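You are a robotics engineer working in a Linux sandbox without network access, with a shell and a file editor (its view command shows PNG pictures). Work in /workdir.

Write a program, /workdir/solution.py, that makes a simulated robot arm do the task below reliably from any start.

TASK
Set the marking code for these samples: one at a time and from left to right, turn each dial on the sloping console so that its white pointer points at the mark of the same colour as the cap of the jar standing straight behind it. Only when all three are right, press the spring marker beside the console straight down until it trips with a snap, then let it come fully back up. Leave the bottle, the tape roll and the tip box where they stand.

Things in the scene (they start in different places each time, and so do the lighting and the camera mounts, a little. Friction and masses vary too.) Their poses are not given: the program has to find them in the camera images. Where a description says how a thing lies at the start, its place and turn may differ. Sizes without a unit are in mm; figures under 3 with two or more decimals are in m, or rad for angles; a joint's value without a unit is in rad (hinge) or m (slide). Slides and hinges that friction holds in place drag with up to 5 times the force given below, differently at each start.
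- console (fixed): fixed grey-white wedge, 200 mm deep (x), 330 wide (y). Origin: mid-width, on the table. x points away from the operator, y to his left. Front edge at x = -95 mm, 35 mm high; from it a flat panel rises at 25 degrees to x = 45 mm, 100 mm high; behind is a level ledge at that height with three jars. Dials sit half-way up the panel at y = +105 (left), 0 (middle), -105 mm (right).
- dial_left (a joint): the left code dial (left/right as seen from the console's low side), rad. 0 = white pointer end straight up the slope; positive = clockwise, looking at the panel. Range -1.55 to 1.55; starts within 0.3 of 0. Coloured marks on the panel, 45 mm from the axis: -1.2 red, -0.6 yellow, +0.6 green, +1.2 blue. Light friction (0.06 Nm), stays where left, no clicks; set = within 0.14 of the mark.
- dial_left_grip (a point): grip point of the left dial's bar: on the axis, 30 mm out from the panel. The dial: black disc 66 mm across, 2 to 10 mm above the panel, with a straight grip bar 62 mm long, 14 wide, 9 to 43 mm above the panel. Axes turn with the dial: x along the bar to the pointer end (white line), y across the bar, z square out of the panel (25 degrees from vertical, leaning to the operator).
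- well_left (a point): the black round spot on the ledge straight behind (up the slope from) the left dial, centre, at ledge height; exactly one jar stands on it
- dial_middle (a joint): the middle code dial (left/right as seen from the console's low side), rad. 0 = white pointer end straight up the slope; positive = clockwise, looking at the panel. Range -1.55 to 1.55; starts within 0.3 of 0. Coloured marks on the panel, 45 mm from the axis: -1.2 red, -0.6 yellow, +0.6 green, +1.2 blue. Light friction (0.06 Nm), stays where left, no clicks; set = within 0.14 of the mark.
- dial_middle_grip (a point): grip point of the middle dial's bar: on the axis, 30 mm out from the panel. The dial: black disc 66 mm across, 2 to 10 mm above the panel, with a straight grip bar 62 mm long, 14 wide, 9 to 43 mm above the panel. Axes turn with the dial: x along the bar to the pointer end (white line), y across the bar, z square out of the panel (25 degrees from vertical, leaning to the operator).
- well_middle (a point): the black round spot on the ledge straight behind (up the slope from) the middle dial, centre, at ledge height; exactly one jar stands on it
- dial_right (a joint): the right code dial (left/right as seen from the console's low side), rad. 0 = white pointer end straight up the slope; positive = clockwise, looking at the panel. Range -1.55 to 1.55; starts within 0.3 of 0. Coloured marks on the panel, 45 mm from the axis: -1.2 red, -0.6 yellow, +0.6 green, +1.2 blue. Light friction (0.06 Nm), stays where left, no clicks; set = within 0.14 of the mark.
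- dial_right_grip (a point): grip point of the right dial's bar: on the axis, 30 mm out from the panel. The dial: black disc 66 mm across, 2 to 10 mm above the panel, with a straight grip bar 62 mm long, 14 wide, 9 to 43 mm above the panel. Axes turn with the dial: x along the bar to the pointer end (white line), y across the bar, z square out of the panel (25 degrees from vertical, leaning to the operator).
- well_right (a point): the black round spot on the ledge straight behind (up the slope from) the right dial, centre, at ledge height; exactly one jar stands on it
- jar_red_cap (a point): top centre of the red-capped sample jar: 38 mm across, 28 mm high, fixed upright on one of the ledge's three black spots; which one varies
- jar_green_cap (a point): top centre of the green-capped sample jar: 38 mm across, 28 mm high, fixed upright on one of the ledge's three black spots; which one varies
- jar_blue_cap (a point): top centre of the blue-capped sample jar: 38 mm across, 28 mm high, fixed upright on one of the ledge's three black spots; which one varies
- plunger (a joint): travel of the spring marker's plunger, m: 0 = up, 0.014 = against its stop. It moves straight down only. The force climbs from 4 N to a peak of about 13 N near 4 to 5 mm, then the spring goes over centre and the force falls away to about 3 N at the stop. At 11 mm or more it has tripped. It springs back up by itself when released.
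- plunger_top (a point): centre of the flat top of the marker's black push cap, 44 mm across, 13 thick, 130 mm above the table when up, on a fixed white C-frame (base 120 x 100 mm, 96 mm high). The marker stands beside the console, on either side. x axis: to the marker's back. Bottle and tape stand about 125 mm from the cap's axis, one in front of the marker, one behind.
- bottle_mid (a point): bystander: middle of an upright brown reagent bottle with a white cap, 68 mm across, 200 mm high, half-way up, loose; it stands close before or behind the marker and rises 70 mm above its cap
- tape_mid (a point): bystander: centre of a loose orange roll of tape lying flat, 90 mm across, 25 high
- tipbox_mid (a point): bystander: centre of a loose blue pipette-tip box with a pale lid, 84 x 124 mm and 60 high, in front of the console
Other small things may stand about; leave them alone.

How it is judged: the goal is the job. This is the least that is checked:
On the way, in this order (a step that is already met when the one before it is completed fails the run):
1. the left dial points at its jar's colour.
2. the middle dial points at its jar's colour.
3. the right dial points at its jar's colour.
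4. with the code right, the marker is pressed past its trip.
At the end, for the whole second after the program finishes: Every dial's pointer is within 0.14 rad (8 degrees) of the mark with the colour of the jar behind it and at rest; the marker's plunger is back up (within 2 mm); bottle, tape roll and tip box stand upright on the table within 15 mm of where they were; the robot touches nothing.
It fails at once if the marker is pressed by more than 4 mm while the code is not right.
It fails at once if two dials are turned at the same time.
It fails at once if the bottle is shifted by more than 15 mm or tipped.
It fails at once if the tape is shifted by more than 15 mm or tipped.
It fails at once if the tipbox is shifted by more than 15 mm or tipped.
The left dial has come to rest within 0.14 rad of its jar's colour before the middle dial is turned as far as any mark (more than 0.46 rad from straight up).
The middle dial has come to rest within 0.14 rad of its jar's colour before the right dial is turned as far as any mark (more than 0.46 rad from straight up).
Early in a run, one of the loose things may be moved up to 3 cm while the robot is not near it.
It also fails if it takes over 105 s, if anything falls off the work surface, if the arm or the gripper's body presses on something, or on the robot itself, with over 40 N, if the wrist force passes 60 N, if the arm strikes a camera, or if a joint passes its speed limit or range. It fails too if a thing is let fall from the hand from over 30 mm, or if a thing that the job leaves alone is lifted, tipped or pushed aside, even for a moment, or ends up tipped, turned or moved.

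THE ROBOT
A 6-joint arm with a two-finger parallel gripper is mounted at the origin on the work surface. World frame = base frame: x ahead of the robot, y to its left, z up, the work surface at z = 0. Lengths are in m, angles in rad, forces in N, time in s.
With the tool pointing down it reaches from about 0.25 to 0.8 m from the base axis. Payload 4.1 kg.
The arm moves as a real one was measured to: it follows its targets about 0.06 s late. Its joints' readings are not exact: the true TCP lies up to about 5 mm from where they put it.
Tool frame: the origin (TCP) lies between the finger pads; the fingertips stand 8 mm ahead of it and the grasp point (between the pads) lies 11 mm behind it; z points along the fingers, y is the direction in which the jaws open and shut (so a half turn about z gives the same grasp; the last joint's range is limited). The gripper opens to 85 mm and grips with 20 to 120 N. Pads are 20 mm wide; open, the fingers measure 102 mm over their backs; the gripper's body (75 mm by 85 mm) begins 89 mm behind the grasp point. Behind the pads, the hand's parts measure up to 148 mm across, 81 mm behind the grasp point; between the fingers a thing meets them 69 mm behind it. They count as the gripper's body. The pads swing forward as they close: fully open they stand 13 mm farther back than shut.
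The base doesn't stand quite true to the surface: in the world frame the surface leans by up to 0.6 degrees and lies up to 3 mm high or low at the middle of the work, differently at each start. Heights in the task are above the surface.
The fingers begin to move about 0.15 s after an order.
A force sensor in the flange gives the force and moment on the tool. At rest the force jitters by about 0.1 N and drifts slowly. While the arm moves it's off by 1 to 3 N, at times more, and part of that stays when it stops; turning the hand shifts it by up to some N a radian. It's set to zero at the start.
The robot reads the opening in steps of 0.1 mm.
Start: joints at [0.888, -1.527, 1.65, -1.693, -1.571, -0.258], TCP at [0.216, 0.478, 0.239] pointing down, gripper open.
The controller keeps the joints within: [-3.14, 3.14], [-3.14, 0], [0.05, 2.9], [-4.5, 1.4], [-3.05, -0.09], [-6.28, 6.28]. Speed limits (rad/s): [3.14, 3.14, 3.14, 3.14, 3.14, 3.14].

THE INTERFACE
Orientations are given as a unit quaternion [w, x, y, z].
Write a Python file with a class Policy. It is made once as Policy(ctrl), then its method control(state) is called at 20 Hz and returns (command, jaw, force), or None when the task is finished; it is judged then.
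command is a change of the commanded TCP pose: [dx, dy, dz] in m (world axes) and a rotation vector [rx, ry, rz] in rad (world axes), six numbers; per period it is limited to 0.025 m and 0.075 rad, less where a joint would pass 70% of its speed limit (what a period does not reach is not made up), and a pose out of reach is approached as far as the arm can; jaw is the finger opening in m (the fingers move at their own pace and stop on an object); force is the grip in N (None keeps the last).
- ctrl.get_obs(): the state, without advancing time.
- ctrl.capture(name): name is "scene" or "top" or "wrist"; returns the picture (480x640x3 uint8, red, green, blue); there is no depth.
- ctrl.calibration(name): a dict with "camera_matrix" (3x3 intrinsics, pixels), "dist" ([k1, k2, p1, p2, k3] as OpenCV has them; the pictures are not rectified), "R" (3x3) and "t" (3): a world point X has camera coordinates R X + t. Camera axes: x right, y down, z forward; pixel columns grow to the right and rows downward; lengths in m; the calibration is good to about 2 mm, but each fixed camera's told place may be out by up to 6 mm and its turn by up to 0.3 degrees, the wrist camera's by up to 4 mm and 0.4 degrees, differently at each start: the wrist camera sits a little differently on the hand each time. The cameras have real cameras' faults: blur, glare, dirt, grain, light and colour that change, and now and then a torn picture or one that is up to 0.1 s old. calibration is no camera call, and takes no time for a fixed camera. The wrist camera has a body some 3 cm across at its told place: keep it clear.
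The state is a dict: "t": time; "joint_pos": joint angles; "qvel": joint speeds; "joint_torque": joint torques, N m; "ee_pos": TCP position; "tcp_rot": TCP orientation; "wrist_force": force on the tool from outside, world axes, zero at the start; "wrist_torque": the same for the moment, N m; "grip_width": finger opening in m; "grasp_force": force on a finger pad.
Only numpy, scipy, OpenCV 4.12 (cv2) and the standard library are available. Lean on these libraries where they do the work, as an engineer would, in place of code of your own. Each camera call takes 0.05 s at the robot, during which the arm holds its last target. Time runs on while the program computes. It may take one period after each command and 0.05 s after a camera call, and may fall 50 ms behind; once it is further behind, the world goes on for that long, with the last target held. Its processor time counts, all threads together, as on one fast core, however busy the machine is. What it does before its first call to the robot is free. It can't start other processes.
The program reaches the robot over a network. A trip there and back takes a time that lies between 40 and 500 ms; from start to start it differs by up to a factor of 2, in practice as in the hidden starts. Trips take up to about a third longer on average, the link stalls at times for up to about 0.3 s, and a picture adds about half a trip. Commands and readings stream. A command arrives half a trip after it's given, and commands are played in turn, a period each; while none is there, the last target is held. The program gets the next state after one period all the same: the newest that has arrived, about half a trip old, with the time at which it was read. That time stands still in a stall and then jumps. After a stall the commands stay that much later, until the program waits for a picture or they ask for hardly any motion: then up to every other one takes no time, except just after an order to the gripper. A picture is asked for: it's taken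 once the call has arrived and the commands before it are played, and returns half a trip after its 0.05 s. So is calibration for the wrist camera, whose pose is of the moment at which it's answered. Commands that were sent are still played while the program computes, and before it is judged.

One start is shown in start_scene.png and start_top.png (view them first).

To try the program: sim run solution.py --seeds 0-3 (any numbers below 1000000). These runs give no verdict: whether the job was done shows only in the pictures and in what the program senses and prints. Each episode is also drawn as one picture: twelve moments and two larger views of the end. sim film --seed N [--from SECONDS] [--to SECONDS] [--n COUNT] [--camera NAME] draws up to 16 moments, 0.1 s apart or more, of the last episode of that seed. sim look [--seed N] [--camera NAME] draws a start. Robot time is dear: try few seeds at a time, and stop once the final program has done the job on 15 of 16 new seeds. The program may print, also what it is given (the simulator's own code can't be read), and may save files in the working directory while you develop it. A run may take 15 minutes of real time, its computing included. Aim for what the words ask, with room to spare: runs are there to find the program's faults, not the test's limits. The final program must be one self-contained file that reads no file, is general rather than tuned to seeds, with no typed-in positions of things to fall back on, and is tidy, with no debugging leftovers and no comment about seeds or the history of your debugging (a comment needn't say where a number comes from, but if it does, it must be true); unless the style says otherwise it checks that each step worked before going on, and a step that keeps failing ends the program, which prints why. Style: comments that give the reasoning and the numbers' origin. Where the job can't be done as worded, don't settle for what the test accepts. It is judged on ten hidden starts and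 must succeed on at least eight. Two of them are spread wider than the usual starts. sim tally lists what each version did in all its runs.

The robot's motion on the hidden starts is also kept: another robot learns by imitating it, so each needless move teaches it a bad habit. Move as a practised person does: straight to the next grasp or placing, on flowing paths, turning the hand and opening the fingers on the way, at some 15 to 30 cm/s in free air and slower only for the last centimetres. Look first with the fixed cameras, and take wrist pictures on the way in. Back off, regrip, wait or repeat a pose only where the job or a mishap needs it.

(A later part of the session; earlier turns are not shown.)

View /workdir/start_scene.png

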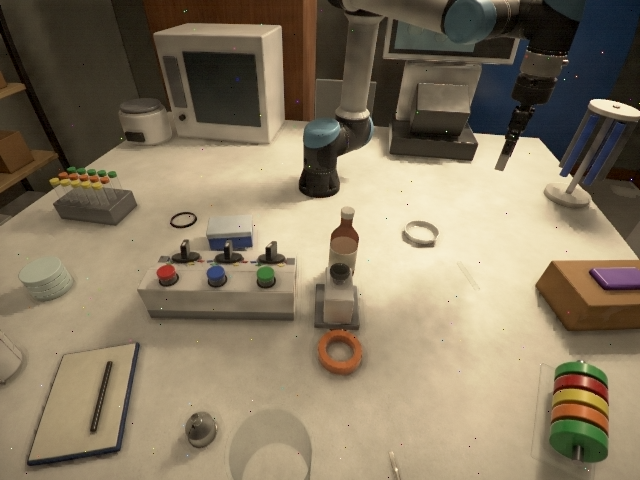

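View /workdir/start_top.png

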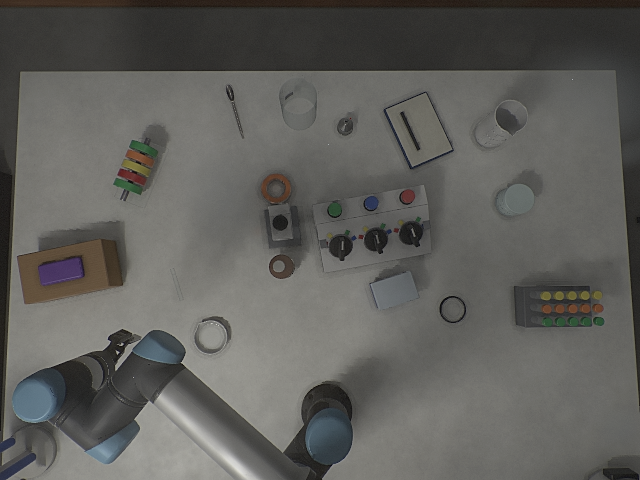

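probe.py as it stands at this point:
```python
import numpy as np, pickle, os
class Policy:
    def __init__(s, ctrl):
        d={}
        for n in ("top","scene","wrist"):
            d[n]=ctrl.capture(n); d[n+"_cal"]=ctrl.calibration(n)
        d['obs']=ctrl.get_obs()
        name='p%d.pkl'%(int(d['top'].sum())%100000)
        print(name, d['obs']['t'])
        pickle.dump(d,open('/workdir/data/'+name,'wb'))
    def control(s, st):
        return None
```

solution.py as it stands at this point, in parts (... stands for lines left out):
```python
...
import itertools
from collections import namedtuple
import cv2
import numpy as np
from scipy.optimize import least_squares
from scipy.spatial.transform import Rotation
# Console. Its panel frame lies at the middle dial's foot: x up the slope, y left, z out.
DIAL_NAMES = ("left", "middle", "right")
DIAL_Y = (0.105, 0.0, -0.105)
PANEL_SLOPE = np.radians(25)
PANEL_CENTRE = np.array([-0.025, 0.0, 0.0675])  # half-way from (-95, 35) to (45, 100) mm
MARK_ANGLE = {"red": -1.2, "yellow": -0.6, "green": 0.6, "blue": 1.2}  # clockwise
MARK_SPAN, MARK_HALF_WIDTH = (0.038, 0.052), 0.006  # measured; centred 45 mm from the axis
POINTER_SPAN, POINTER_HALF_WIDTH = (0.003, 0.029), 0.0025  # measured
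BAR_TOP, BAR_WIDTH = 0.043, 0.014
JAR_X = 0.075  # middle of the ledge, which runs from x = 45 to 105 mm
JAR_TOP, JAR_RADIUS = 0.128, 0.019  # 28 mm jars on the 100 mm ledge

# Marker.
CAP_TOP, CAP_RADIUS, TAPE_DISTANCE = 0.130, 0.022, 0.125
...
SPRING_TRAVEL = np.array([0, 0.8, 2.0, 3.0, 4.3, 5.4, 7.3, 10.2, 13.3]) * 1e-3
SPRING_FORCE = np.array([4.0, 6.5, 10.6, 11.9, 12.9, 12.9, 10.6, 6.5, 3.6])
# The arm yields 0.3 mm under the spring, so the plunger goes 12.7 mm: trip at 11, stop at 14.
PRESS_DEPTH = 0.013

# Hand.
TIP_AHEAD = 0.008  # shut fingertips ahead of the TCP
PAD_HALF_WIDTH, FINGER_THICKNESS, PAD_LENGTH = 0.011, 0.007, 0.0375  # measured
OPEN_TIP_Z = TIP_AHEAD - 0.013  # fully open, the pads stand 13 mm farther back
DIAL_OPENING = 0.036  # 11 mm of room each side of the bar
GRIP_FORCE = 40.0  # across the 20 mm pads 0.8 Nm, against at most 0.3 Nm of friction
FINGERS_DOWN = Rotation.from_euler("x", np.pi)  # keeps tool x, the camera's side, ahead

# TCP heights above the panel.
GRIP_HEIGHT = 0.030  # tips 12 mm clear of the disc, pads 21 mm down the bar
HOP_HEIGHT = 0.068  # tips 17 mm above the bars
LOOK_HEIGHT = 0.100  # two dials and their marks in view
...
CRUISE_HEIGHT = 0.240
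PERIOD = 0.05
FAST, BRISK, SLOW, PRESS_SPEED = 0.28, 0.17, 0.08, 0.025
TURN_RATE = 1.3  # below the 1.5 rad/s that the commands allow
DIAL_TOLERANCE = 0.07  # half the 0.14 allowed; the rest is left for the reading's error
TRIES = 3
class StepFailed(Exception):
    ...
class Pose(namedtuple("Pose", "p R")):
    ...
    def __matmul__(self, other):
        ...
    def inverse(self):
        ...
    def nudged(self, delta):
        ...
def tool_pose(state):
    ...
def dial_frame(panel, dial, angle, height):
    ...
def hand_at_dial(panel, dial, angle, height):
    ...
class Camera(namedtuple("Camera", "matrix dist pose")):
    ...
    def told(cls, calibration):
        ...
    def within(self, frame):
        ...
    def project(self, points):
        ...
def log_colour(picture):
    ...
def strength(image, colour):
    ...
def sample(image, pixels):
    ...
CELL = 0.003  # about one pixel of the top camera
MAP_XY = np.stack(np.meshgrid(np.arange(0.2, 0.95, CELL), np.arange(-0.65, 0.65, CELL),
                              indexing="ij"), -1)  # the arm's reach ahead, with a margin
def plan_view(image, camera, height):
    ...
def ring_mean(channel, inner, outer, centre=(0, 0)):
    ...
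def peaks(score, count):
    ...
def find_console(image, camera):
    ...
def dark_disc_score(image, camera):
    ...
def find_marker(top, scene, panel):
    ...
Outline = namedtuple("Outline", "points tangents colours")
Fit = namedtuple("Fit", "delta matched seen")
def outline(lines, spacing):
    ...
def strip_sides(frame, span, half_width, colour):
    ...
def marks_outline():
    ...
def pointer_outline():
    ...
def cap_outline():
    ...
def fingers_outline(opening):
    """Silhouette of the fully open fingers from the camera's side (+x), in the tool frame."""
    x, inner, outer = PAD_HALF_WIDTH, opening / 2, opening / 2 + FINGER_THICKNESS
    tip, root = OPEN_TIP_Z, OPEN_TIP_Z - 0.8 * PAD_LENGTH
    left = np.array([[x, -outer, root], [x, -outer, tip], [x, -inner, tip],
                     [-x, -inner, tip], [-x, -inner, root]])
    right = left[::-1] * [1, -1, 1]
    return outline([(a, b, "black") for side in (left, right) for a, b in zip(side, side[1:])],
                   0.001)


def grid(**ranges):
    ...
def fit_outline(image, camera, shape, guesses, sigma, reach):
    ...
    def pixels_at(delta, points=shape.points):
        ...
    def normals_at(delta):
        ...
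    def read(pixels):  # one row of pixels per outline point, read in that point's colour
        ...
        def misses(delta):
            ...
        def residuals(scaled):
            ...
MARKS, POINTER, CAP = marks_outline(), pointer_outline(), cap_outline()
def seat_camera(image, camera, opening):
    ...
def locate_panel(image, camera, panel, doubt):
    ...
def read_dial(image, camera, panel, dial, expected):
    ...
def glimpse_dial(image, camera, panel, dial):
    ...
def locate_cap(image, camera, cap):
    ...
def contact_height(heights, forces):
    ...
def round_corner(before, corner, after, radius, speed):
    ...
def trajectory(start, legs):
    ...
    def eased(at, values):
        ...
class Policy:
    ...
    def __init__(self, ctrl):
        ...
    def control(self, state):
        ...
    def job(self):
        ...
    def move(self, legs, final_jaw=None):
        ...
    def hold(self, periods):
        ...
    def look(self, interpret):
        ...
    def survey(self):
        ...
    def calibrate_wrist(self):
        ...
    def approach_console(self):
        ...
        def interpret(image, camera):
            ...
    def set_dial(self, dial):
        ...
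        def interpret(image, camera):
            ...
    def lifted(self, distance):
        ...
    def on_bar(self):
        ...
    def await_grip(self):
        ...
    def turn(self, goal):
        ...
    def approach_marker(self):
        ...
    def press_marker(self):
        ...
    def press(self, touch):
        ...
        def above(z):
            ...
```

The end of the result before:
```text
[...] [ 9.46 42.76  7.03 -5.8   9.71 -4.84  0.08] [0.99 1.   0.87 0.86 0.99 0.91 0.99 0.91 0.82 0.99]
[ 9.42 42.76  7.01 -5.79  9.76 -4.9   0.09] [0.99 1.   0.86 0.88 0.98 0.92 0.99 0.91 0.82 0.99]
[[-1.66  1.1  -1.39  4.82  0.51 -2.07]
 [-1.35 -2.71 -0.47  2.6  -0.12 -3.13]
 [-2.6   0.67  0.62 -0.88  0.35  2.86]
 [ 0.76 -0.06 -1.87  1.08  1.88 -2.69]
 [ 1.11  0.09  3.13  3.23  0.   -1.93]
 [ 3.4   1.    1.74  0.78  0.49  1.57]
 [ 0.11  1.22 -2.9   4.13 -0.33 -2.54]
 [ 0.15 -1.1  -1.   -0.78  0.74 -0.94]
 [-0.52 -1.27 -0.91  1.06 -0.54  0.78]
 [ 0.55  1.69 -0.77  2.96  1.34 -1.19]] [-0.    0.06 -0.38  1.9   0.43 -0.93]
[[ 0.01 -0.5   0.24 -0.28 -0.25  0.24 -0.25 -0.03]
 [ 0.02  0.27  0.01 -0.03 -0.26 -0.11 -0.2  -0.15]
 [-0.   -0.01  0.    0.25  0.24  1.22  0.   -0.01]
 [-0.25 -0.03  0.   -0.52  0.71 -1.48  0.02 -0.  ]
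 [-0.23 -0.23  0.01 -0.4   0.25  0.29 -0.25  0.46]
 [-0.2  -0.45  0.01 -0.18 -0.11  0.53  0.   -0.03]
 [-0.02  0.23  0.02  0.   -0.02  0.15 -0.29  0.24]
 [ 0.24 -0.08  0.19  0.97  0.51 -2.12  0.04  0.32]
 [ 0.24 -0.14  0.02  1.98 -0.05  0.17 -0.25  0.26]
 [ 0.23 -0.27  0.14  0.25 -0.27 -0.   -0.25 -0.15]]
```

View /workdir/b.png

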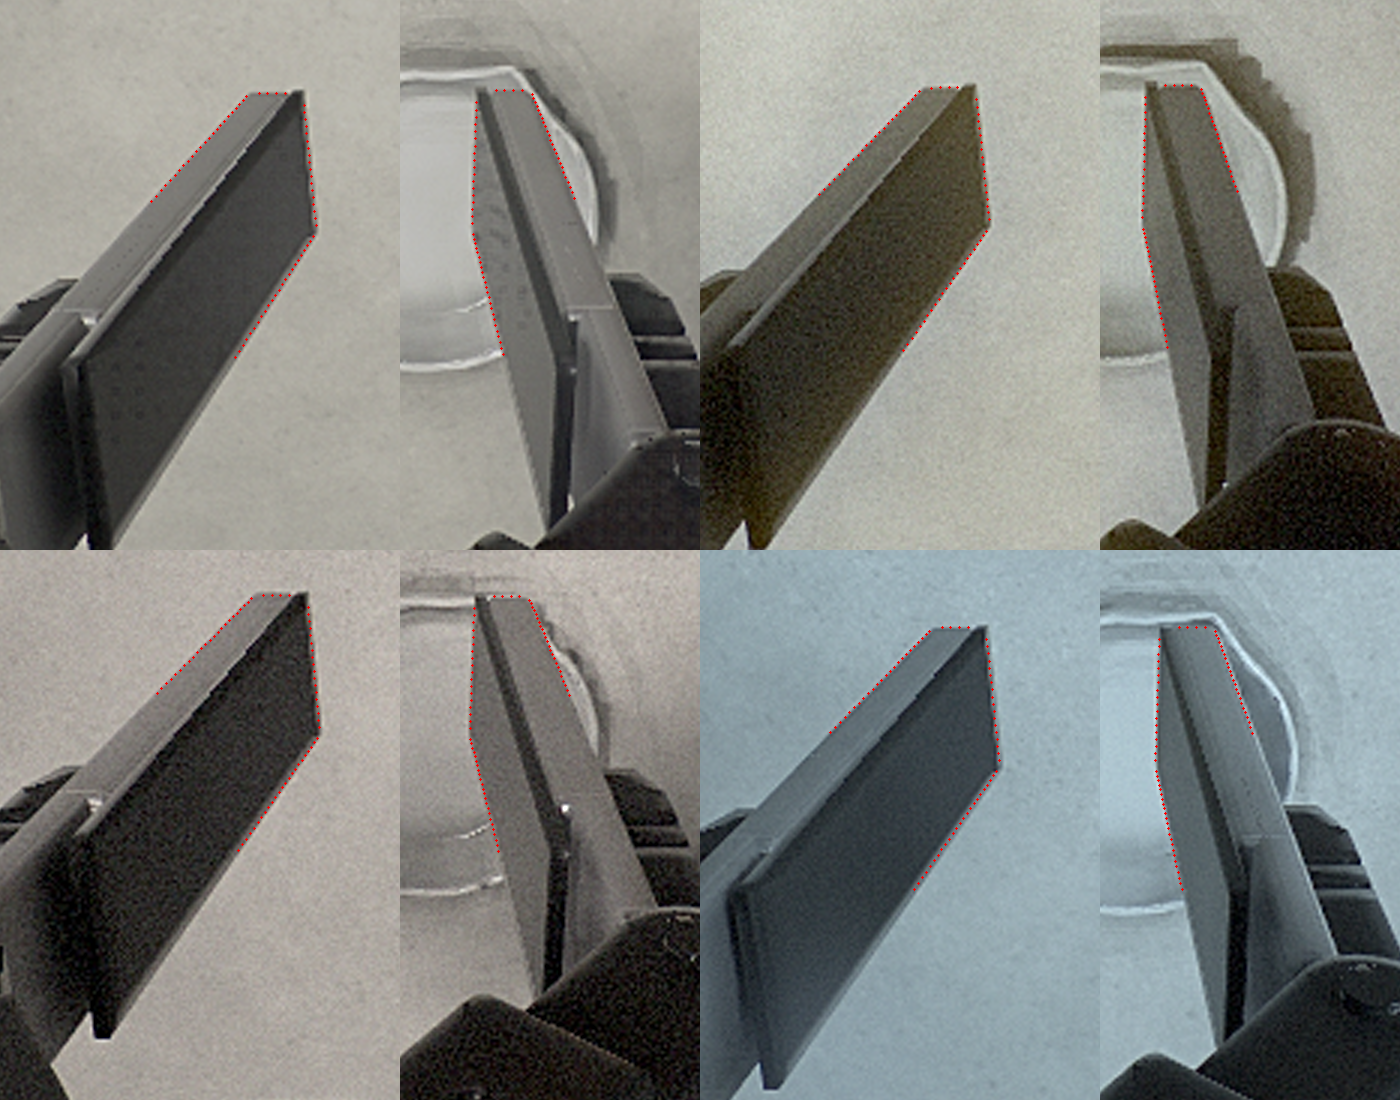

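```bash
cd /workdir; python3 - <<'E'
s=open('solution.py').read()
s=s.replace("0.011, 0.007, 0.0375  # measured","0.0095, 0.007, 0.0375  # measured")
s=s.replace("OPEN_TIP_Z = TIP_AHEAD - 0.013  # fully open, the pads stand 13 mm farther back","OPEN_TIP_Z = -0.0055  # measured; fully open, the pads stand some 13 mm farther back")
s=s.replace("(0.003, 0.029), 0.0025","(0.004, 0.030), 0.0025").replace("0.8 * PAD_LENGTH","0.9 * PAD_LENGTH")
open('solution.py','w').write(s)
E
cat > hook.py <<'E'

import pickle as _pk
_F=fit_outline; _FITS=[]
def fit_outline(image,camera,shape,*a):
    r=_F(image,camera,shape,*a)
    n='marks' if shape is MARKS else 'ptr' if shape is POINTER else 'cap' if shape is CAP else 'fing'
    _FITS.append((n,r.delta,r.matched,r.seen)); return r
class _C:
    def __init__(s,c): s.c=c; s.pics=[]; s.cal={}
    def get_obs(s): return s.c.get_obs()
    def calibration(s,n): s.cal[n]=s.c.calibration(n); return s.cal[n]
    def capture(s,n):
        im=s.c.capture(n); s.pics.append((n,im,s.c.get_obs())); return im
_P=Policy
class Policy(_P):
    def __init__(s,c): s.log=[]; super().__init__(_C(c))
    def control(s,st):
        r=super().control(st)
        s.log.append((st,s.target.p,s.target.R.as_quat(),s.jaw,None if r is None else r[0]))
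        if r is None:
            n='r%d.pkl'%(int(s.ctrl.pics[0][1].sum())%1000000); print('LOG',n)
            _pk.dump(dict(log=s.log,pics=s.ctrl.pics,cal=s.ctrl.cal,fits=_FITS),open('/workdir/data/'+n,'wb'))
        return r
E
cat > go.sh <<'E'
cat solution.py hook.py > dev.py; sim run dev.py --seeds $1 | tee last.txt
python3 - <<'P'
import re,os
seed=None
for l in open('last.txt'):
    m=re.match(r'seed (\d+):',l)
    if m: seed=m[1]
    m=re.search(r'LOG (\S+)',l)
    if m: os.rename('data/'+m[1],f'data/run{seed}.pkl')
P
E
cat > an.py <<'E'
import pickle,sys,numpy as np,cv2
from scipy.spatial.transform import Rotation as Ro
np.set_printoptions(precision=1,suppress=True,linewidth=200)
d=pickle.load(open(f'data/run{sys.argv[1]}.pkl','rb'))
for n,x,m,s in d['fits']: print(n,x*1e3,m,s)
if len(sys.argv)>2:
  for st,p,q,j,c in d['log']:
    R=Ro.from_quat(st['tcp_rot'],scalar_first=True)
    if float(sys.argv[2])<st['t']<float(sys.argv[3]): print('%.2f'%st['t'],p*1e3,(st['ee_pos']-p)*1e3,'q6 %.3f'%st['joint_pos'][5],R.inv().apply(st['wrist_force']),'Tz %.2f'%R.inv().apply(st['wrist_torque'])[2],j,'%.1f %.0f'%(st['grip_width']*1e3,st['grasp_force']))
I=[p[1] for p in d['pics'] if p[0]=='wrist'][:9]
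while len(I)%3: I.append(I[0]*0)
cv2.imwrite('a.png',np.vstack([np.hstack(I[i:i+3]) for i in range(0,len(I),3)])[...,::-1])
E
bash go.sh 0; python3 an.py 0 4.5 30
```

View /workdir/a.png

```text
seed 0: ran (17.67 s, 0.12 s of it while the program computed)
  peaks (forces smoothed over 0.04 s; joint_speed as a share of its limit): {'wrist_N': 10.04, 'joint_speed': 0.48}
  printed:
    Code, left to right: blue, red, green
    The left dial reads +1.201 for blue (+1.2).
    Stopped: the middle dial is not set: the fingers stop at 11.5 mm, not on its bar
    LOG r850342.pkl
seed 0 drawn, picture: /workdir/pics/film_14_0.png
1 run
fing [-1.3  1.1 -1.5  5.5  0.5 -3.1] 185 188
marks [-1.6 -2.2  2.3 -0.5  0.9 -4.6] 126 126
ptr [  0.5   0.1  -0.1  -0.    0.  114.3] 40 40
ptr [ 0.  0. -0. -0.  0. -0.] 34 40
marks [ 0.2 -0.1 -0.2  0.9 -0.2 -0.9] 70 70
ptr [-0.1  0.6 -0.3 -0.   0.  -1.3] 40 40
marks [-0.7  0.6 -0.   0.7  2.3 -1.3] 124 126
ptr [  0.2  -0.9  -0.6  -0.    0.  -53.9] 12 40
ptr [   0.6   -0.3    0.6    0.     0.  -597.2] 40 40
marks [-0.1  0.1  0.1  0.1  2.8  0.3] 124 126
ptr [   3.2   -0.4   -0.2    0.     0.  -220.9] 11 40
ptr [   0.5   -0.3    0.6    0.     0.  -595.4] 40 40
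marks [ 0.1 -0.1  0.1  0.6  2.4 -0.3] 125 126
ptr [  -0.     1.3    0.6    0.     0.  -157.8] 18 40
ptr [   0.4   -0.2    0.6    0.     0.  -595.1] 40 40
4.54 [539.1 278.1  96.2] [0. 0. 0.] q6 0.515 [ 9.3  7.5 -8.4] Tz 0.11 0.0 12.7 19
4.59 [539.1 278.1  96.2] [-0.   0.1  0.2] q6 0.515 [ 8.7  8.9 -3.4] Tz 0.13 0.0 11.5 42
4.64 [539.1 278.1  96.2] [-0.   0.1  0.2] q6 0.515 [ 8.9  8.9 -3.5] Tz 0.12 0.0 11.5 42
4.69 [539.1 278.1  96.2] [-0.   0.2  0.2] q6 0.515 [ 8.7  8.8 -3.5] Tz 0.12 0.0 11.5 42
4.75 [539.1 278.1  96.2] [-0.   0.2  0.2] q6 0.515 [ 9.   9.  -3.6] Tz 0.12 0.0 11.5 42
4.79 [539.1 278.1  96.2] [-0.   0.1  0.2] q6 0.515 [ 8.7  8.9 -3.5] Tz 0.09 0.0 11.5 42
4.84 [539.1 278.1  96.2] [-0.   0.1  0.2] q6 0.518 [ 9.1  8.8 -3.7] Tz -0.00 0.0 11.5 42
4.86 [539.1 278.1  96.2] [-0.   0.1  0.2] q6 0.521 [ 9.1  9.2 -3.3] Tz -0.01 0.0 11.5 42
4.91 [539.1 278.1  96.2] [-0.   0.2  0.2] q6 0.535 [ 9.8  8.7 -3.3] Tz -0.01 0.0 11.5 42
5.00 [539.1 278.1  96.2] [-0.   0.2  0.2] q6 0.599 [10.5  8.7 -3.2] Tz -0.01 0.0 11.5 42
5.05 [539.1 278.1  96.2] [-0.   0.2  0.2] q6 0.652 [11.   8.3 -2.9] Tz -0.00 0.0 11.5 42
5.09 [539.1 278.1  96.2] [-0.   0.2  0.2] q6 0.703 [10.9  7.8 -2.4] Tz -0.00 0.0 11.5 42
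5.14 [539.1 278.1  96.2] [-0.   0.2  0.2] q6 0.767 [11.1  8.6 -1.5] Tz 0.01 0.0 11.5 42
5.18 [539.1 278.1  96.2] [-0.   0.3  0.2] q6 0.820 [13.   8.2 -2.1] Tz 0.01 0.0 11.5 42
5.22 [539.1 278.1  96.2] [-0.   0.3  0.2] q6 0.875 [14.6  6.4 -1.9] Tz 0.02 0.0 11.5 42
5.28 [539.1 278.1  96.2] [-0.   0.3  0.2] q6 0.940 [14.2  6.4 -1.5] Tz 0.02 0.0 11.5 41
5.32 [539.1 278.1  96.2] [0.  0.3 0.2] q6 0.994 [14.3  5.4 -0.3] Tz 0.02 0.0 11.5 41
5.36 [539.1 278.1  96.2] [0.  0.4 0.2] q6 1.048 [15.3  4.5 -1.9] Tz 0.02 0.0 11.5 41
5.43 [539.1 278.1  96.2] [0.  0.4 0.2] q6 1.145 [16.1  4.  -0.5] Tz 0.04 0.0 11.5 41
5.50 [539.1 278.1  96.2] [0.1 0.4 0.2] q6 1.232 [16.2  3.3 -0.3] Tz 0.03 0.0 11.5 41
5.54 [539.1 278.1  96.2] [0.1 0.4 0.2] q6 1.286 [16.5  1.9 -0.2] Tz 0.05 0.0 11.5 41
5.59 [539.1 278.1  96.2] [0.1 0.4 0.3] q6 1.351 [16.1  1.6 -0.5] Tz 0.05 0.0 11.5 41
5.64 [539.1 278.1  96.2] [0.1 0.5 0.3] q6 1.416 [16.8  0.9  0.6] Tz 0.05 0.0 11.5 41
5.69 [539.1 278.1  96.2] [0.2 0.5 0.3] q6 1.481 [17.4 -0.7  0.7] Tz 0.05 0.0 11.5 41
5.74 [539.1 278.1  96.2] [0.2 0.5 0.3] q6 1.546 [17.5 -1.8  1. ] Tz 0.05 0.0 11.5 41
5.79 [539.1 278.1  96.2] [0.2 0.5 0.3] q6 1.611 [17.9 -2.5  2. ] Tz 0.05 0.0 11.5 41
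5.84 [539.1 278.1  96.2] [0.2 0.5 0.3] q6 1.673 [17.6 -3.5  2.8] Tz 0.06 0.0 11.5 41
5.90 [539.1 278.1  96.2] [0.2 0.5 0.3] q6 1.737 [18.1 -3.4  2. ] Tz 0.07 0.036 11.5 41
5.94 [539.1 278.1  96.2] [0.3 0.5 0.3] q6 1.774 [17.  -4.7  3.3] Tz 0.07 0.036 11.5 41
5.99 [539.1 278.1  96.2] [0.3 0.5 0.3] q6 1.803 [15.8 -5.   2.9] Tz 0.07 0.036 11.5 41
6.03 [539.1 278.1  96.2] [0.3 0.5 0.3] q6 1.818 [16.2 -4.7  3.1] Tz 0.08 0.036 11.5 41
6.08 [539.  278.2  96.5] [0.4 0.5 0. ] q6 1.826 [15.8 -4.5  3.5] Tz 0.07 0.036 11.5 41
6.47 [538.4 278.3  97.8] [ 0.7 -0.2 -1.5] q6 1.829 [21.1  0.1  0.5] Tz 0.20 0.036 35.9 0
6.51 [537.2 278.7 100.7] [ 2.  -0.6 -4.4] q6 1.829 [21.2  0.1  0.6] Tz 0.19 0.036 36.0 0
6.56 [535.  279.4 105.5] [ 4.1 -1.2 -9.2] q6 1.829 [21.2  0.1  0.8] Tz 0.20 0.036 36.0 0
6.61 [532.2 280.1 111.8] [  7.   -1.9 -15.5] q6 1.829 [20.9  0.   1. ] Tz 0.20 0.036 36.0 0
6.67 [529.  280.4 118.4] [  9.9  -2.2 -21.9] q6 1.829 [21.  -0.   1.4] Tz 0.20 0.036 36.0 0
6.72 [526.1 279.6 124. ] [ 12.3  -1.4 -26.6] q6 1.830 [21.5  0.1  1.7] Tz 0.19 0.036 36.0 0
6.78 [523.6 277.4 127.8] [ 13.5   1.2 -27.5] q6 1.832 [21.7  0.7  2.1] Tz 0.20 0.036 36.0 0
6.83 [521.5 273.6 129.8] [ 13.5   5.5 -25.1] q6 1.834 [21.7 -0.5  2.3] Tz 0.20 0.036 36.0 0
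6.88 [519.7 268.8 130.5] [ 12.7  11.1 -19.9] q6 1.835 [21.6 -0.4  0.8] Tz 0.20 0.036 36.0 0
6.90 [518.1 263.4 130.6] [ 12.9  16.7 -16.8] q6 1.834 [22.4  0.6 -1.7] Tz 0.20 0.036 36.0 0
6.95 [516.4 257.9 130.6] [ 12.6  22.4 -11.8] q6 1.830 [21.4  0.3  0.9] Tz 0.22 0.036 36.0 0
7.02 [514.8 252.5 130.6] [10.9 26.5 -6. ] q6 1.805 [21.1  0.4  0.4] Tz 0.21 0.036 36.0 0
7.07 [513.2 247.  130.6] [10.1 29.5 -2.5] q6 1.766 [20.7  0.9 -0.3] Tz 0.21 0.036 36.0 0
7.12 [511.6 241.5 130.6] [ 9.4 30.4 -0.3] q6 1.700 [20.4  1.2 -1.2] Tz 0.20 0.036 36.0 0
7.17 [510.  236.1 130.6] [ 9.5 31.7  0.2] q6 1.644 [19.6  0.7 -0.8] Tz 0.20 0.036 36.0 0
7.22 [508.3 230.6 130.6] [ 9.4 31.8  0.2] q6 1.572 [19.5  2.6  0.5] Tz 0.19 0.036 36.0 0
7.28 [506.7 225.1 130.6] [ 9.1 30.8  0.2] q6 1.486 [20.3  3.7  1.5] Tz 0.21 0.036 36.0 0
7.32 [505.1 219.7 130.5] [ 9.4 31.7  0.1] q6 1.424 [19.5  3.2  0.6] Tz 0.19 0.036 36.0 0
7.37 [503.5 214.2 130.5] [ 9.4 31.7  0.1] q6 1.350 [19.3  3.7  0.6] Tz 0.19 0.036 36.0 0
7.41 [501.9 208.8 130.5] [ 9.7 32.6  0.1] q6 1.288 [18.   4.6  0.3] Tz 0.19 0.036 36.0 0
7.47 [500.3 203.3 130.5] [ 9.4 31.7  0.1] q6 1.200 [17.6  5.1  0.6] Tz 0.18 0.036 36.0 0
7.52 [498.7 197.8 130.5] [ 9.5 32.2  0.1] q6 1.134 [17.7  5.3  0.9] Tz 0.18 0.036 36.0 0
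7.57 [497.3 192.6 130.1] [ 9.4 32.3  0.5] q6 1.062 [16.9  5.8  1.5] Tz 0.18 0.036 36.0 0
7.62 [496.6 187.9 128.7] [ 8.5 31.6  1.8] q6 0.987 [16.5  6.5  1.3] Tz 0.17 0.036 36.0 0
7.64 [496.9 184.2 125.7] [ 7.3 32.6  4.9] q6 0.950 [16.4  7.1  1. ] Tz 0.17 0.036 36.0 0
7.67 [498.5 181.6 120.8] [ 4.9 32.4  9.7] q6 0.912 [14.8  7.1  1.1] Tz 0.17 0.036 36.0 0
7.73 [500.9 180.  114.8] [ 0.4 26.7 15.7] q6 0.811 [14.4  6.6  0.2] Tz 0.16 0.036 36.0 0
7.83 [503.6 179.  108.8] [-5.2 17.8 21.6] q6 0.673 [13.4  7.1  0.8] Tz 0.15 0.036 36.0 0
7.85 [505.9 178.4 103.7] [-8.1 15.9 26.5] q6 0.637 [14.5  7.7  0.1] Tz 0.15 0.036 36.0 0
7.90 [507.5 177.9 100. ] [-10.5  11.6  29.1] q6 0.572 [13.2  7.6 -1. ] Tz 0.15 0.036 36.0 0
7.96 [508.5 177.6  97.7] [-11.3   7.4  28.3] q6 0.514 [12.2  8.9 -0.7] Tz 0.14 0.036 36.0 0
8.01 [509.1 177.4  96.6] [-10.4   4.7  25.1] q6 0.482 [12.1  9.2 -0.3] Tz 0.13 0.0 36.0 0
8.06 [509.3 177.4  96.1] [-8.4  3.  19.9] q6 0.464 [12.1  8.5  0.7] Tz 0.14 0.0 36.0 0
8.11 [509.3 177.3  96. ] [-6.1  1.8 13.9] q6 0.456 [12.3  8.7  0.4] Tz 0.14 0.0 36.0 0
8.18 [509.3 177.3  96. ] [-3.2  0.9  7.1] q6 0.451 [11.5  8.2  0.6] Tz 0.13 0.0 36.0 0
8.22 [509.3 177.3  96. ] [-1.8  0.4  3.5] q6 0.449 [11.8  8.3  0.2] Tz 0.13 0.0 36.0 0
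8.28 [509.3 177.3  96. ] [-0.9  0.1  1.4] q6 0.448 [12.2  8.2  0.7] Tz 0.14 0.0 36.0 0
8.32 [509.3 177.3  96. ] [-0.3 -0.   0.4] q6 0.448 [12.5  9.2  0.1] Tz 0.14 0.0 36.0 0
8.35 [509.3 177.3  96. ] [-0.2 -0.   0.1] q6 0.447 [12.2  9.   0.1] Tz 0.14 0.0 36.0 0
8.43 [509.3 177.3  96. ] [-0.  -0.  -0.1] q6 0.447 [12.1  8.7  0.3] Tz 0.14 0.0 27.5 0
8.47 [509.3 177.3  96. ] [-0.  -0.  -0.1] q6 0.447 [12.   8.7  0. ] Tz 0.14 0.0 21.3 0
8.52 [509.3 177.3  96. ] [ 0.   0.1 -0. ] q6 0.447 [11.9 -1.2 -2.7] Tz 0.05 0.0 13.9 5
8.52 [509.3 177.3  96. ] [ 0.   0.1 -0. ] q6 0.447 [11.9 -1.2 -2.7] Tz 0.05 0.0 13.9 5
8.60 [509.3 177.3  96. ] [0.1 0.5 0.2] q6 0.447 [10.6  5.2 -3.7] Tz 0.14 0.0 11.5 42
8.64 [509.3 177.3  96. ] [0.1 0.5 0.2] q6 0.447 [10.5  5.3 -3.5] Tz 0.14 0.0 11.5 42
8.72 [509.3 177.3  96. ] [0.1 0.5 0.2] q6 0.447 [10.7  5.3 -3.5] Tz 0.14 0.0 11.5 42
8.78 [509.3 177.3  96. ] [0.1 0.5 0.2] q6 0.447 [10.8  5.2 -3.3] Tz 0.14 0.0 11.5 42
8.80 [509.3 177.3  96. ] [0.1 0.5 0.2] q6 0.447 [10.7  5.3 -3.5] Tz 0.14 0.0 11.5 42
8.83 [509.3 177.3  96. ] [0.1 0.5 0.2] q6 0.447 [10.6  5.3 -3.5] Tz 0.14 0.0 11.5 42
8.92 [509.3 177.3  96. ] [0.1 0.5 0.2] q6 0.447 [10.5  5.3 -3.5] Tz 0.14 0.0 11.5 42
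8.97 [509.3 177.3  96. ] [0.1 0.5 0.2] q6 0.447 [10.5  5.3 -3.5] Tz 0.14 0.0 11.5 42
9.01 [509.3 177.3  96. ] [0.1 0.5 0.2] q6 0.447 [10.5  5.2 -3.5] Tz 0.13 0.0 11.5 42
9.04 [509.3 177.3  96. ] [0.1 0.5 0.2] q6 0.447 [10.6  5.2 -3.6] Tz 0.14 0.0 11.5 42
9.11 [509.3 177.3  96. ] [0.1 0.5 0.2] q6 0.447 [10.5  5.3 -3.6] Tz 0.13 0.0 11.5 42
9.16 [509.3 177.3  96. ] [0.1 0.5 0.2] q6 0.447 [10.6  5.2 -3.5] Tz 0.13 0.0 11.5 42
9.21 [509.3 177.3  96. ] [0.1 0.5 0.2] q6 0.447 [10.5  5.4 -3.5] Tz 0.15 0.0 11.5 42
9.27 [509.3 177.3  96. ] [0.1 0.5 0.3] q6 0.447 [10.8  5.2 -3.5] Tz 0.14 0.0 11.5 42
9.32 [509.3 177.3  96. ] [0.1 0.5 0.2] q6 0.447 [10.5  5.3 -3.4] Tz 0.14 0.0 11.5 42
9.35 [509.3 177.3  96. ] [0.1 0.5 0.2] q6 0.447 [10.7  5.3 -3.4] Tz 0.15 0.0 11.5 42
9.39 [509.3 177.3  96. ] [0.1 0.5 0.2] q6 0.447 [10.4  5.1 -3.6] Tz 0.14 0.0 11.5 42
9.45 [509.3 177.3  96. ] [0.1 0.5 0.2] q6 0.447 [10.6  5.2 -3.4] Tz 0.14 0.0 11.5 42
9.52 [509.3 177.3  96. ] [0.1 0.5 0.2] q6 0.447 [10.6  5.4 -3.4] Tz 0.14 0.0 11.5 42
9.57 [509.3 177.3  96. ] [0.1 0.5 0.2] q6 0.447 [10.6  5.3 -3.5] Tz 0.14 0.0 11.5 42
9.62 [509.3 177.3  96. ] [0.1 0.5 0.2] q6 0.447 [10.7  5.1 -3.7] Tz 0.14 0.0 11.5 42
9.64 [509.3 177.3  96. ] [0.1 0.5 0.2] q6 0.447 [10.7  5.3 -3.4] Tz 0.14 0.0 11.5 42
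9.72 [509.3 177.3  96. ] [0.1 0.5 0.2] q6 0.447 [10.6  5.3 -3.5] Tz 0.13 0.036 11.5 42
9.76 [509.3 177.3  96. ] [0.1 0.5 0.2] q6 0.447 [10.6  5.4 -3.6] Tz 0.13 0.036 11.5 42
9.81 [509.3 177.3  96. ] [0.1 0.5 0.2] q6 0.447 [10.6  5.4 -3.6] Tz 0.14 0.036 11.5 42
9.87 [509.3 177.3  96. ] [0.1 0.5 0.2] q6 0.447 [10.5  5.3 -3.4] Tz 0.13 0.036 11.5 42
9.90 [509.3 177.3  96. ] [0.1 0.5 0.2] q6 0.447 [10.5  5.2 -3.5] Tz 0.14 0.036 11.5 42
9.95 [509.3 177.3  96. ] [0.  0.5 0.2] q6 0.447 [10.7  5.3 -3.7] Tz 0.14 0.036 11.5 42
10.02 [509.3 177.3  96. ] [0.1 0.5 0.2] q6 0.447 [10.5  5.4 -3.8] Tz 0.14 0.036 11.5 42
10.06 [509.3 177.3  96. ] [0.1 0.5 0.2] q6 0.447 [10.9  5.  -3.5] Tz 0.14 0.036 11.5 42
10.12 [509.3 177.4  96. ] [0.  0.1 0. ] q6 0.447 [12.1  7.9  0.6] Tz 0.14 0.036 19.8 0
10.51 [509.3 177.5  96. ] [ 0.1 -0.1  0.1] q6 0.447 [12.4  8.1  0.4] Tz 0.14 0.036 36.0 0
10.54 [509.2 177.6  95.9] [ 0.1 -0.3  0.1] q6 0.447 [12.5  8.1  0.4] Tz 0.14 0.036 36.0 0
10.62 [509.1 177.8  95.8] [ 0.2 -0.5  0.2] q6 0.447 [12.4  8.2  0.3] Tz 0.14 0.036 36.0 0
10.67 [509.  178.   95.8] [ 0.3 -0.6  0.2] q6 0.447 [12.5  8.1  0.4] Tz 0.14 0.0 36.0 0
10.72 [509.  178.1  95.7] [ 0.3 -0.7  0.3] q6 0.447 [12.5  8.2  0.1] Tz 0.14 0.0 36.0 0
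10.72 [509.  178.1  95.7] [ 0.3 -0.7  0.3] q6 0.447 [12.5  8.2  0.1] Tz 0.14 0.0 36.0 0
10.77 [509.  178.1  95.7] [ 0.3 -0.6  0.3] q6 0.447 [12.2  8.2  0.1] Tz 0.14 0.0 36.0 0
10.85 [509.  178.1  95.7] [ 0.1 -0.4  0.1] q6 0.447 [12.2  8.2  0.2] Tz 0.14 0.0 36.0 0
10.90 [509.  178.1  95.7] [ 0.1 -0.2  0.1] q6 0.447 [12.4  8.   0.2] Tz 0.13 0.0 36.0 0
10.96 [509.  178.1  95.7] [ 0.1 -0.1  0.1] q6 0.447 [12.1  8.1  0.7] Tz 0.14 0.0 36.0 0
11.01 [509.  178.1  95.7] [0. 0. 0.] q6 0.447 [12.1  8.1  0.8] Tz 0.14 0.0 31.3 0
11.06 [509.  178.1  95.7] [0. 0. 0.] q6 0.447 [12.3  8.4  0.8] Tz 0.14 0.0 23.9 0
11.11 [509.  178.1  95.7] [-0.  0. -0.] q6 0.447 [11.9  8.2  0.7] Tz 0.14 0.0 16.3 0
11.15 [509.  178.1  95.7] [0.1 0.2 0.2] q6 0.447 [  7.7   9.5 -10.7] Tz 0.09 0.0 11.5 42
11.19 [509.  178.1  95.7] [0.  0.2 0.2] q6 0.447 [ 9.6  8.7 -6. ] Tz 0.11 0.0 11.5 42
11.23 [509.  178.1  95.7] [0.  0.2 0.2] q6 0.447 [ 9.8  8.6 -5.4] Tz 0.11 0.0 11.5 42
11.27 [509.  178.1  95.7] [-0.   0.2  0.2] q6 0.447 [ 9.8  8.7 -5.5] Tz 0.11 0.0 11.5 42
11.32 [509.  178.1  95.7] [0.  0.1 0.2] q6 0.447 [ 9.6  8.9 -5.4] Tz 0.10 0.0 11.5 42
11.40 [509.  178.1  95.7] [0.  0.2 0.2] q6 0.447 [ 9.8  8.9 -5.7] Tz 0.11 0.0 11.5 42
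11.45 [509.  178.1  95.7] [0.  0.2 0.2] q6 0.447 [ 9.6  8.7 -5.5] Tz 0.10 0.0 11.5 42
11.48 [509.  178.1  95.7] [-0.   0.2  0.2] q6 0.447 [ 9.7  8.7 -5.4] Tz 0.11 0.0 11.5 42
11.55 [509.  178.1  95.7] [0.  0.1 0.2] q6 0.447 [ 9.9  8.5 -5.5] Tz 0.11 0.0 11.5 42
11.60 [509.  178.1  95.7] [-0.   0.2  0.2] q6 0.447 [ 9.7  8.8 -5.5] Tz 0.11 0.0 11.5 42
11.65 [509.  178.1  95.7] [0.  0.1 0.2] q6 0.447 [ 9.7  8.6 -5.6] Tz 0.11 0.0 11.5 42
11.72 [509.  178.1  95.7] [0.  0.1 0.2] q6 0.447 [ 9.6  8.7 -5.5] Tz 0.11 0.0 11.5 42
11.77 [509.  178.1  95.7] [0.  0.1 0.2] q6 0.447 [ 9.8  8.8 -5.4] Tz 0.11 0.0 11.5 42
11.81 [509.  178.1  95.7] [0.  0.2 0.2] q6 0.447 [ 9.8  8.7 -5.4] Tz 0.11 0.0 11.5 42
11.82 [509.  178.1  95.7] [-0.   0.1  0.2] q6 0.447 [10.   8.7 -5.6] Tz 0.11 0.0 11.5 42
11.90 [509.  178.1  95.7] [0.  0.2 0.2] q6 0.447 [ 9.8  8.7 -5.3] Tz 0.11 0.0 11.5 42
11.97 [509.  178.1  95.7] [0.  0.2 0.2] q6 0.447 [ 9.7  8.6 -5.5] Tz 0.11 0.0 11.5 42
12.01 [509.  178.1  95.7] [-0.   0.2  0.2] q6 0.447 [ 9.8  8.9 -5.2] Tz 0.10 0.0 11.5 42
12.04 [509.  178.1  95.7] [0.  0.1 0.2] q6 0.447 [ 9.8  8.7 -5.5] Tz 0.11 0.0 11.5 42
12.11 [509.  178.1  95.7] [0.  0.2 0.2] q6 0.447 [ 9.9  8.8 -5.4] Tz 0.10 0.0 11.5 42
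12.16 [509.  178.1  95.7] [0.  0.2 0.2] q6 0.447 [ 9.7  8.6 -5.5] Tz 0.10 0.0 11.5 42
12.21 [509.  178.1  95.7] [0.  0.2 0.2] q6 0.447 [ 9.7  8.8 -5.7] Tz 0.11 0.0 11.5 42
12.26 [509.  178.1  95.7] [0.  0.1 0.2] q6 0.447 [ 9.9  8.7 -5.4] Tz 0.10 0.0 11.5 42
12.29 [509.  178.1  95.7] [0.  0.2 0.2] q6 0.447 [ 9.7  8.8 -5.5] Tz 0.11 0.036 11.5 42
12.34 [509.  178.1  95.7] [0.  0.2 0.2] q6 0.447 [ 9.9  8.8 -5.3] Tz 0.11 0.036 11.5 42
12.42 [509.  178.1  95.7] [-0.   0.2  0.2] q6 0.447 [ 9.6  8.8 -5.3] Tz 0.11 0.036 11.5 42
12.45 [509.  178.1  95.7] [0.  0.1 0.2] q6 0.447 [ 9.8  8.8 -5.5] Tz 0.10 0.036 11.5 42
12.51 [509.  178.1  95.7] [-0.   0.2  0.2] q6 0.447 [ 9.8  8.6 -5.4] Tz 0.10 0.036 11.5 42
12.56 [509.  178.1  95.7] [0.  0.1 0.2] q6 0.447 [ 9.7  8.8 -5.5] Tz 0.10 0.036 11.5 42
12.61 [509.  178.1  95.7] [0.  0.1 0.2] q6 0.447 [ 9.8  8.8 -5.5] Tz 0.11 0.036 11.5 42
12.66 [509.  178.1  95.7] [-0.   0.1  0.1] q6 0.447 [12.2  8.2  0.5] Tz 0.13 0.036 16.2 0
12.69 [509.  178.1  95.7] [-0.  0.  0.] q6 0.447 [11.9  8.3  0.7] Tz 0.14 0.036 21.1 0
13.07 [509.  178.1  95.7] [-0.  0.  0.] q6 0.447 [12.3  8.   0.8] Tz 0.14 0.036 36.0 0
13.10 [509.  178.1  95.7] [-0. -0. -0.] q6 0.447 [12.   8.1  0.9] Tz 0.13 0.036 36.0 0
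13.15 [509.  178.2  95.8] [-0. -0. -0.] q6 0.447 [12.3  8.2  0.8] Tz 0.14 0.036 36.0 0
13.22 [509.  178.2  95.8] [-0.  -0.1 -0. ] q6 0.447 [12.1  8.4  0.7] Tz 0.13 0.0 36.0 0
13.28 [509.  178.2  95.8] [ 0.  -0.1 -0. ] q6 0.447 [12.   8.2  0.9] Tz 0.14 0.0 36.0 0
13.32 [509.  178.2  95.8] [-0.  -0.1 -0.1] q6 0.447 [11.9  8.5  0.7] Tz 0.13 0.0 36.0 0
13.38 [509.  178.2  95.8] [ 0.  -0.1 -0. ] q6 0.446 [12.   8.2  0.7] Tz 0.13 0.0 36.0 0
13.43 [509.  178.2  95.8] [ 0.  -0.1 -0. ] q6 0.446 [11.8  8.1  0.4] Tz 0.13 0.0 36.0 0
13.47 [509.  178.2  95.8] [ 0. -0.  0.] q6 0.445 [11.5  8.4  0.4] Tz 0.12 0.0 36.0 0
13.53 [509.  178.2  95.8] [ 0. -0.  0.] q6 0.445 [11.8  8.2  0.2] Tz 0.13 0.0 36.0 0
13.57 [509.  178.2  95.8] [0. 0. 0.] q6 0.445 [11.7  8.3  0.6] Tz 0.14 0.0 32.4 0
13.63 [509.  178.2  95.8] [ 0. -0.  0.] q6 0.445 [11.8  8.3  0.4] Tz 0.14 0.0 23.9 0
13.68 [509.  178.2  95.8] [ 0.  0. -0.] q6 0.445 [11.8  8.2  0.5] Tz 0.15 0.0 16.3 0
13.73 [509.  178.2  95.8] [0.  0.1 0.2] q6 0.445 [ 8.2 10.1 -8.9] Tz 0.16 0.0 11.5 42
13.78 [509.  178.2  95.8] [-0.   0.1  0.2] q6 0.445 [ 9.7  9.3 -5.8] Tz 0.16 0.0 11.5 41
13.82 [509.  178.2  95.8] [-0.   0.1  0.2] q6 0.445 [10.   9.5 -5.5] Tz 0.17 0.0 11.5 41
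13.88 [509.  178.2  95.8] [-0.   0.1  0.2] q6 0.445 [ 9.9  9.5 -5.4] Tz 0.16 0.0 11.5 41
13.93 [509.  178.2  95.8] [-0.   0.   0.2] q6 0.445 [10.   9.6 -5.8] Tz 0.16 0.0 11.5 41
13.94 [509.  178.2  95.8] [-0.   0.1  0.2] q6 0.445 [ 9.8  9.5 -5.7] Tz 0.15 0.0 11.5 41
14.00 [509.  178.2  95.8] [-0.   0.   0.2] q6 0.445 [ 9.9  9.4 -5.6] Tz 0.16 0.0 11.5 41
14.05 [509.  178.2  95.8] [-0.   0.1  0.2] q6 0.445 [ 9.6  9.5 -5.7] Tz 0.16 0.0 11.5 41
14.12 [509.  178.2  95.8] [-0.   0.1  0.2] q6 0.445 [ 9.7  9.5 -5.6] Tz 0.16 0.0 11.5 41
14.18 [509.  178.2  95.8] [-0.   0.1  0.2] q6 0.445 [ 9.7  9.4 -5.7] Tz 0.16 0.0 11.5 41
14.22 [509.  178.2  95.8] [-0.   0.1  0.2] q6 0.445 [ 9.8  9.3 -5.7] Tz 0.16 0.0 11.5 41
14.27 [509.  178.2  95.8] [-0.   0.1  0.2] q6 0.445 [ 9.7  9.7 -5.8] Tz 0.15 0.0 11.5 41
14.31 [509.  178.2  95.8] [-0.   0.1  0.2] q6 0.445 [ 9.9  9.6 -5.6] Tz 0.16 0.0 11.5 41
14.38 [509.  178.2  95.8] [-0.   0.   0.2] q6 0.445 [ 9.8  9.5 -5.8] Tz 0.16 0.0 11.5 41
14.43 [509.  178.2  95.8] [-0.   0.1  0.2] q6 0.445 [ 9.8  9.5 -5.5] Tz 0.16 0.0 11.5 41
14.47 [509.  178.2  95.8] [-0.   0.   0.2] q6 0.445 [ 9.9  9.6 -5.7] Tz 0.16 0.0 11.5 41
14.52 [509.  178.2  95.8] [-0.   0.1  0.2] q6 0.445 [ 9.6  9.5 -5.7] Tz 0.16 0.0 11.5 41
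14.57 [509.  178.2  95.8] [-0.   0.1  0.2] q6 0.445 [ 9.9  9.5 -5.8] Tz 0.16 0.0 11.5 41
14.63 [509.  178.2  95.8] [-0.   0.1  0.2] q6 0.445 [ 9.8  9.8 -5.6] Tz 0.16 0.0 11.5 41
14.68 [509.  178.2  95.8] [-0.   0.1  0.2] q6 0.445 [ 9.8  9.5 -5.6] Tz 0.15 0.0 11.5 41
14.72 [509.  178.2  95.8] [-0.   0.1  0.2] q6 0.445 [ 9.7  9.6 -5.6] Tz 0.15 0.0 11.5 41
14.76 [509.  178.2  95.8] [-0.   0.1  0.2] q6 0.445 [ 9.8  9.6 -5.5] Tz 0.16 0.0 11.5 41
14.81 [509.  178.2  95.8] [-0.   0.   0.2] q6 0.445 [ 9.9  9.4 -5.6] Tz 0.15 0.0 11.5 41
14.86 [509.  178.2  95.8] [-0.   0.1  0.2] q6 0.445 [ 9.8  9.6 -5.7] Tz 0.16 0.0 11.5 41
14.92 [509.  178.2  95.8] [-0.   0.1  0.2] q6 0.445 [ 9.9  9.6 -5.5] Tz 0.16 0.036 11.5 41
14.97 [509.  178.2  95.8] [-0.   0.1  0.2] q6 0.445 [ 9.8  9.5 -5.6] Tz 0.16 0.036 11.5 41
15.02 [509.  178.2  95.8] [-0.   0.1  0.2] q6 0.445 [ 9.6  9.6 -5.7] Tz 0.16 0.036 11.5 41
15.07 [509.  178.2  95.8] [-0.   0.   0.2] q6 0.445 [ 9.7  9.5 -5.6] Tz 0.16 0.036 11.5 41
15.13 [509.  178.2  95.8] [-0.   0.1  0.2] q6 0.445 [ 9.9  9.5 -5.7] Tz 0.15 0.036 11.5 41
15.18 [509.  178.2  95.8] [-0.   0.1  0.2] q6 0.445 [ 9.8  9.5 -5.8] Tz 0.15 0.036 11.5 41
15.22 [509.  178.2  95.8] [-0.   0.1  0.2] q6 0.445 [ 9.8  9.6 -5.6] Tz 0.16 0.036 11.5 41
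15.27 [509.  178.2  95.8] [-0.   0.1  0.2] q6 0.445 [ 9.9  9.6 -5.7] Tz 0.15 0.036 11.5 41
15.32 [508.9 178.2  96.1] [ 0.1 -0.  -0.2] q6 0.445 [12.2  8.4  0.9] Tz 0.14 0.036 18.6 0
15.69 [508.3 178.4  97.3] [ 0.7 -0.2 -1.5] q6 0.445 [12.   8.5  1. ] Tz 0.14 0.036 36.0 0
15.77 [507.  178.8 100.2] [ 2.  -0.6 -4.4] q6 0.445 [12.3  8.6  0.8] Tz 0.14 0.036 36.0 0
15.82 [504.9 179.4 105. ] [ 4.1 -1.2 -9.2] q6 0.445 [12.2  8.5  0.8] Tz 0.14 0.036 36.0 0
15.85 [502.1 180.2 111.4] [  6.9  -2.  -15.6] q6 0.445 [12.2  8.3  0.8] Tz 0.14 0.036 36.0 0
15.90 [499.2 181.1 118. ] [  9.7  -2.8 -22.1] q6 0.445 [12.2  8.2  1.3] Tz 0.13 0.036 36.0 0
15.97 [496.7 181.8 123.6] [ 11.6  -3.4 -26.6] q6 0.445 [12.1  7.9  2. ] Tz 0.13 0.036 36.0 0
16.01 [495.  182.3 127.4] [ 12.4  -3.7 -28.6] q6 0.446 [12.   8.2  1.1] Tz 0.14 0.036 36.0 0
16.07 [494.1 182.5 129.4] [ 10.7  -3.3 -25.2] q6 0.449 [12.7  8.4  1.9] Tz 0.14 0.036 36.0 0
16.12 [493.8 182.6 130.2] [  9.   -2.7 -21. ] q6 0.451 [12.4  8.3  1.2] Tz 0.13 0.036 36.0 0
16.17 [493.8 182.6 130.3] [  6.3  -1.9 -14.6] q6 0.454 [12.2  8.5  0.6] Tz 0.13 0.036 36.0 0
16.21 [493.8 182.6 130.3] [ 4.2 -1.2 -9.5] q6 0.457 [11.8  8.9  0.2] Tz 0.14 0.036 36.0 0
```

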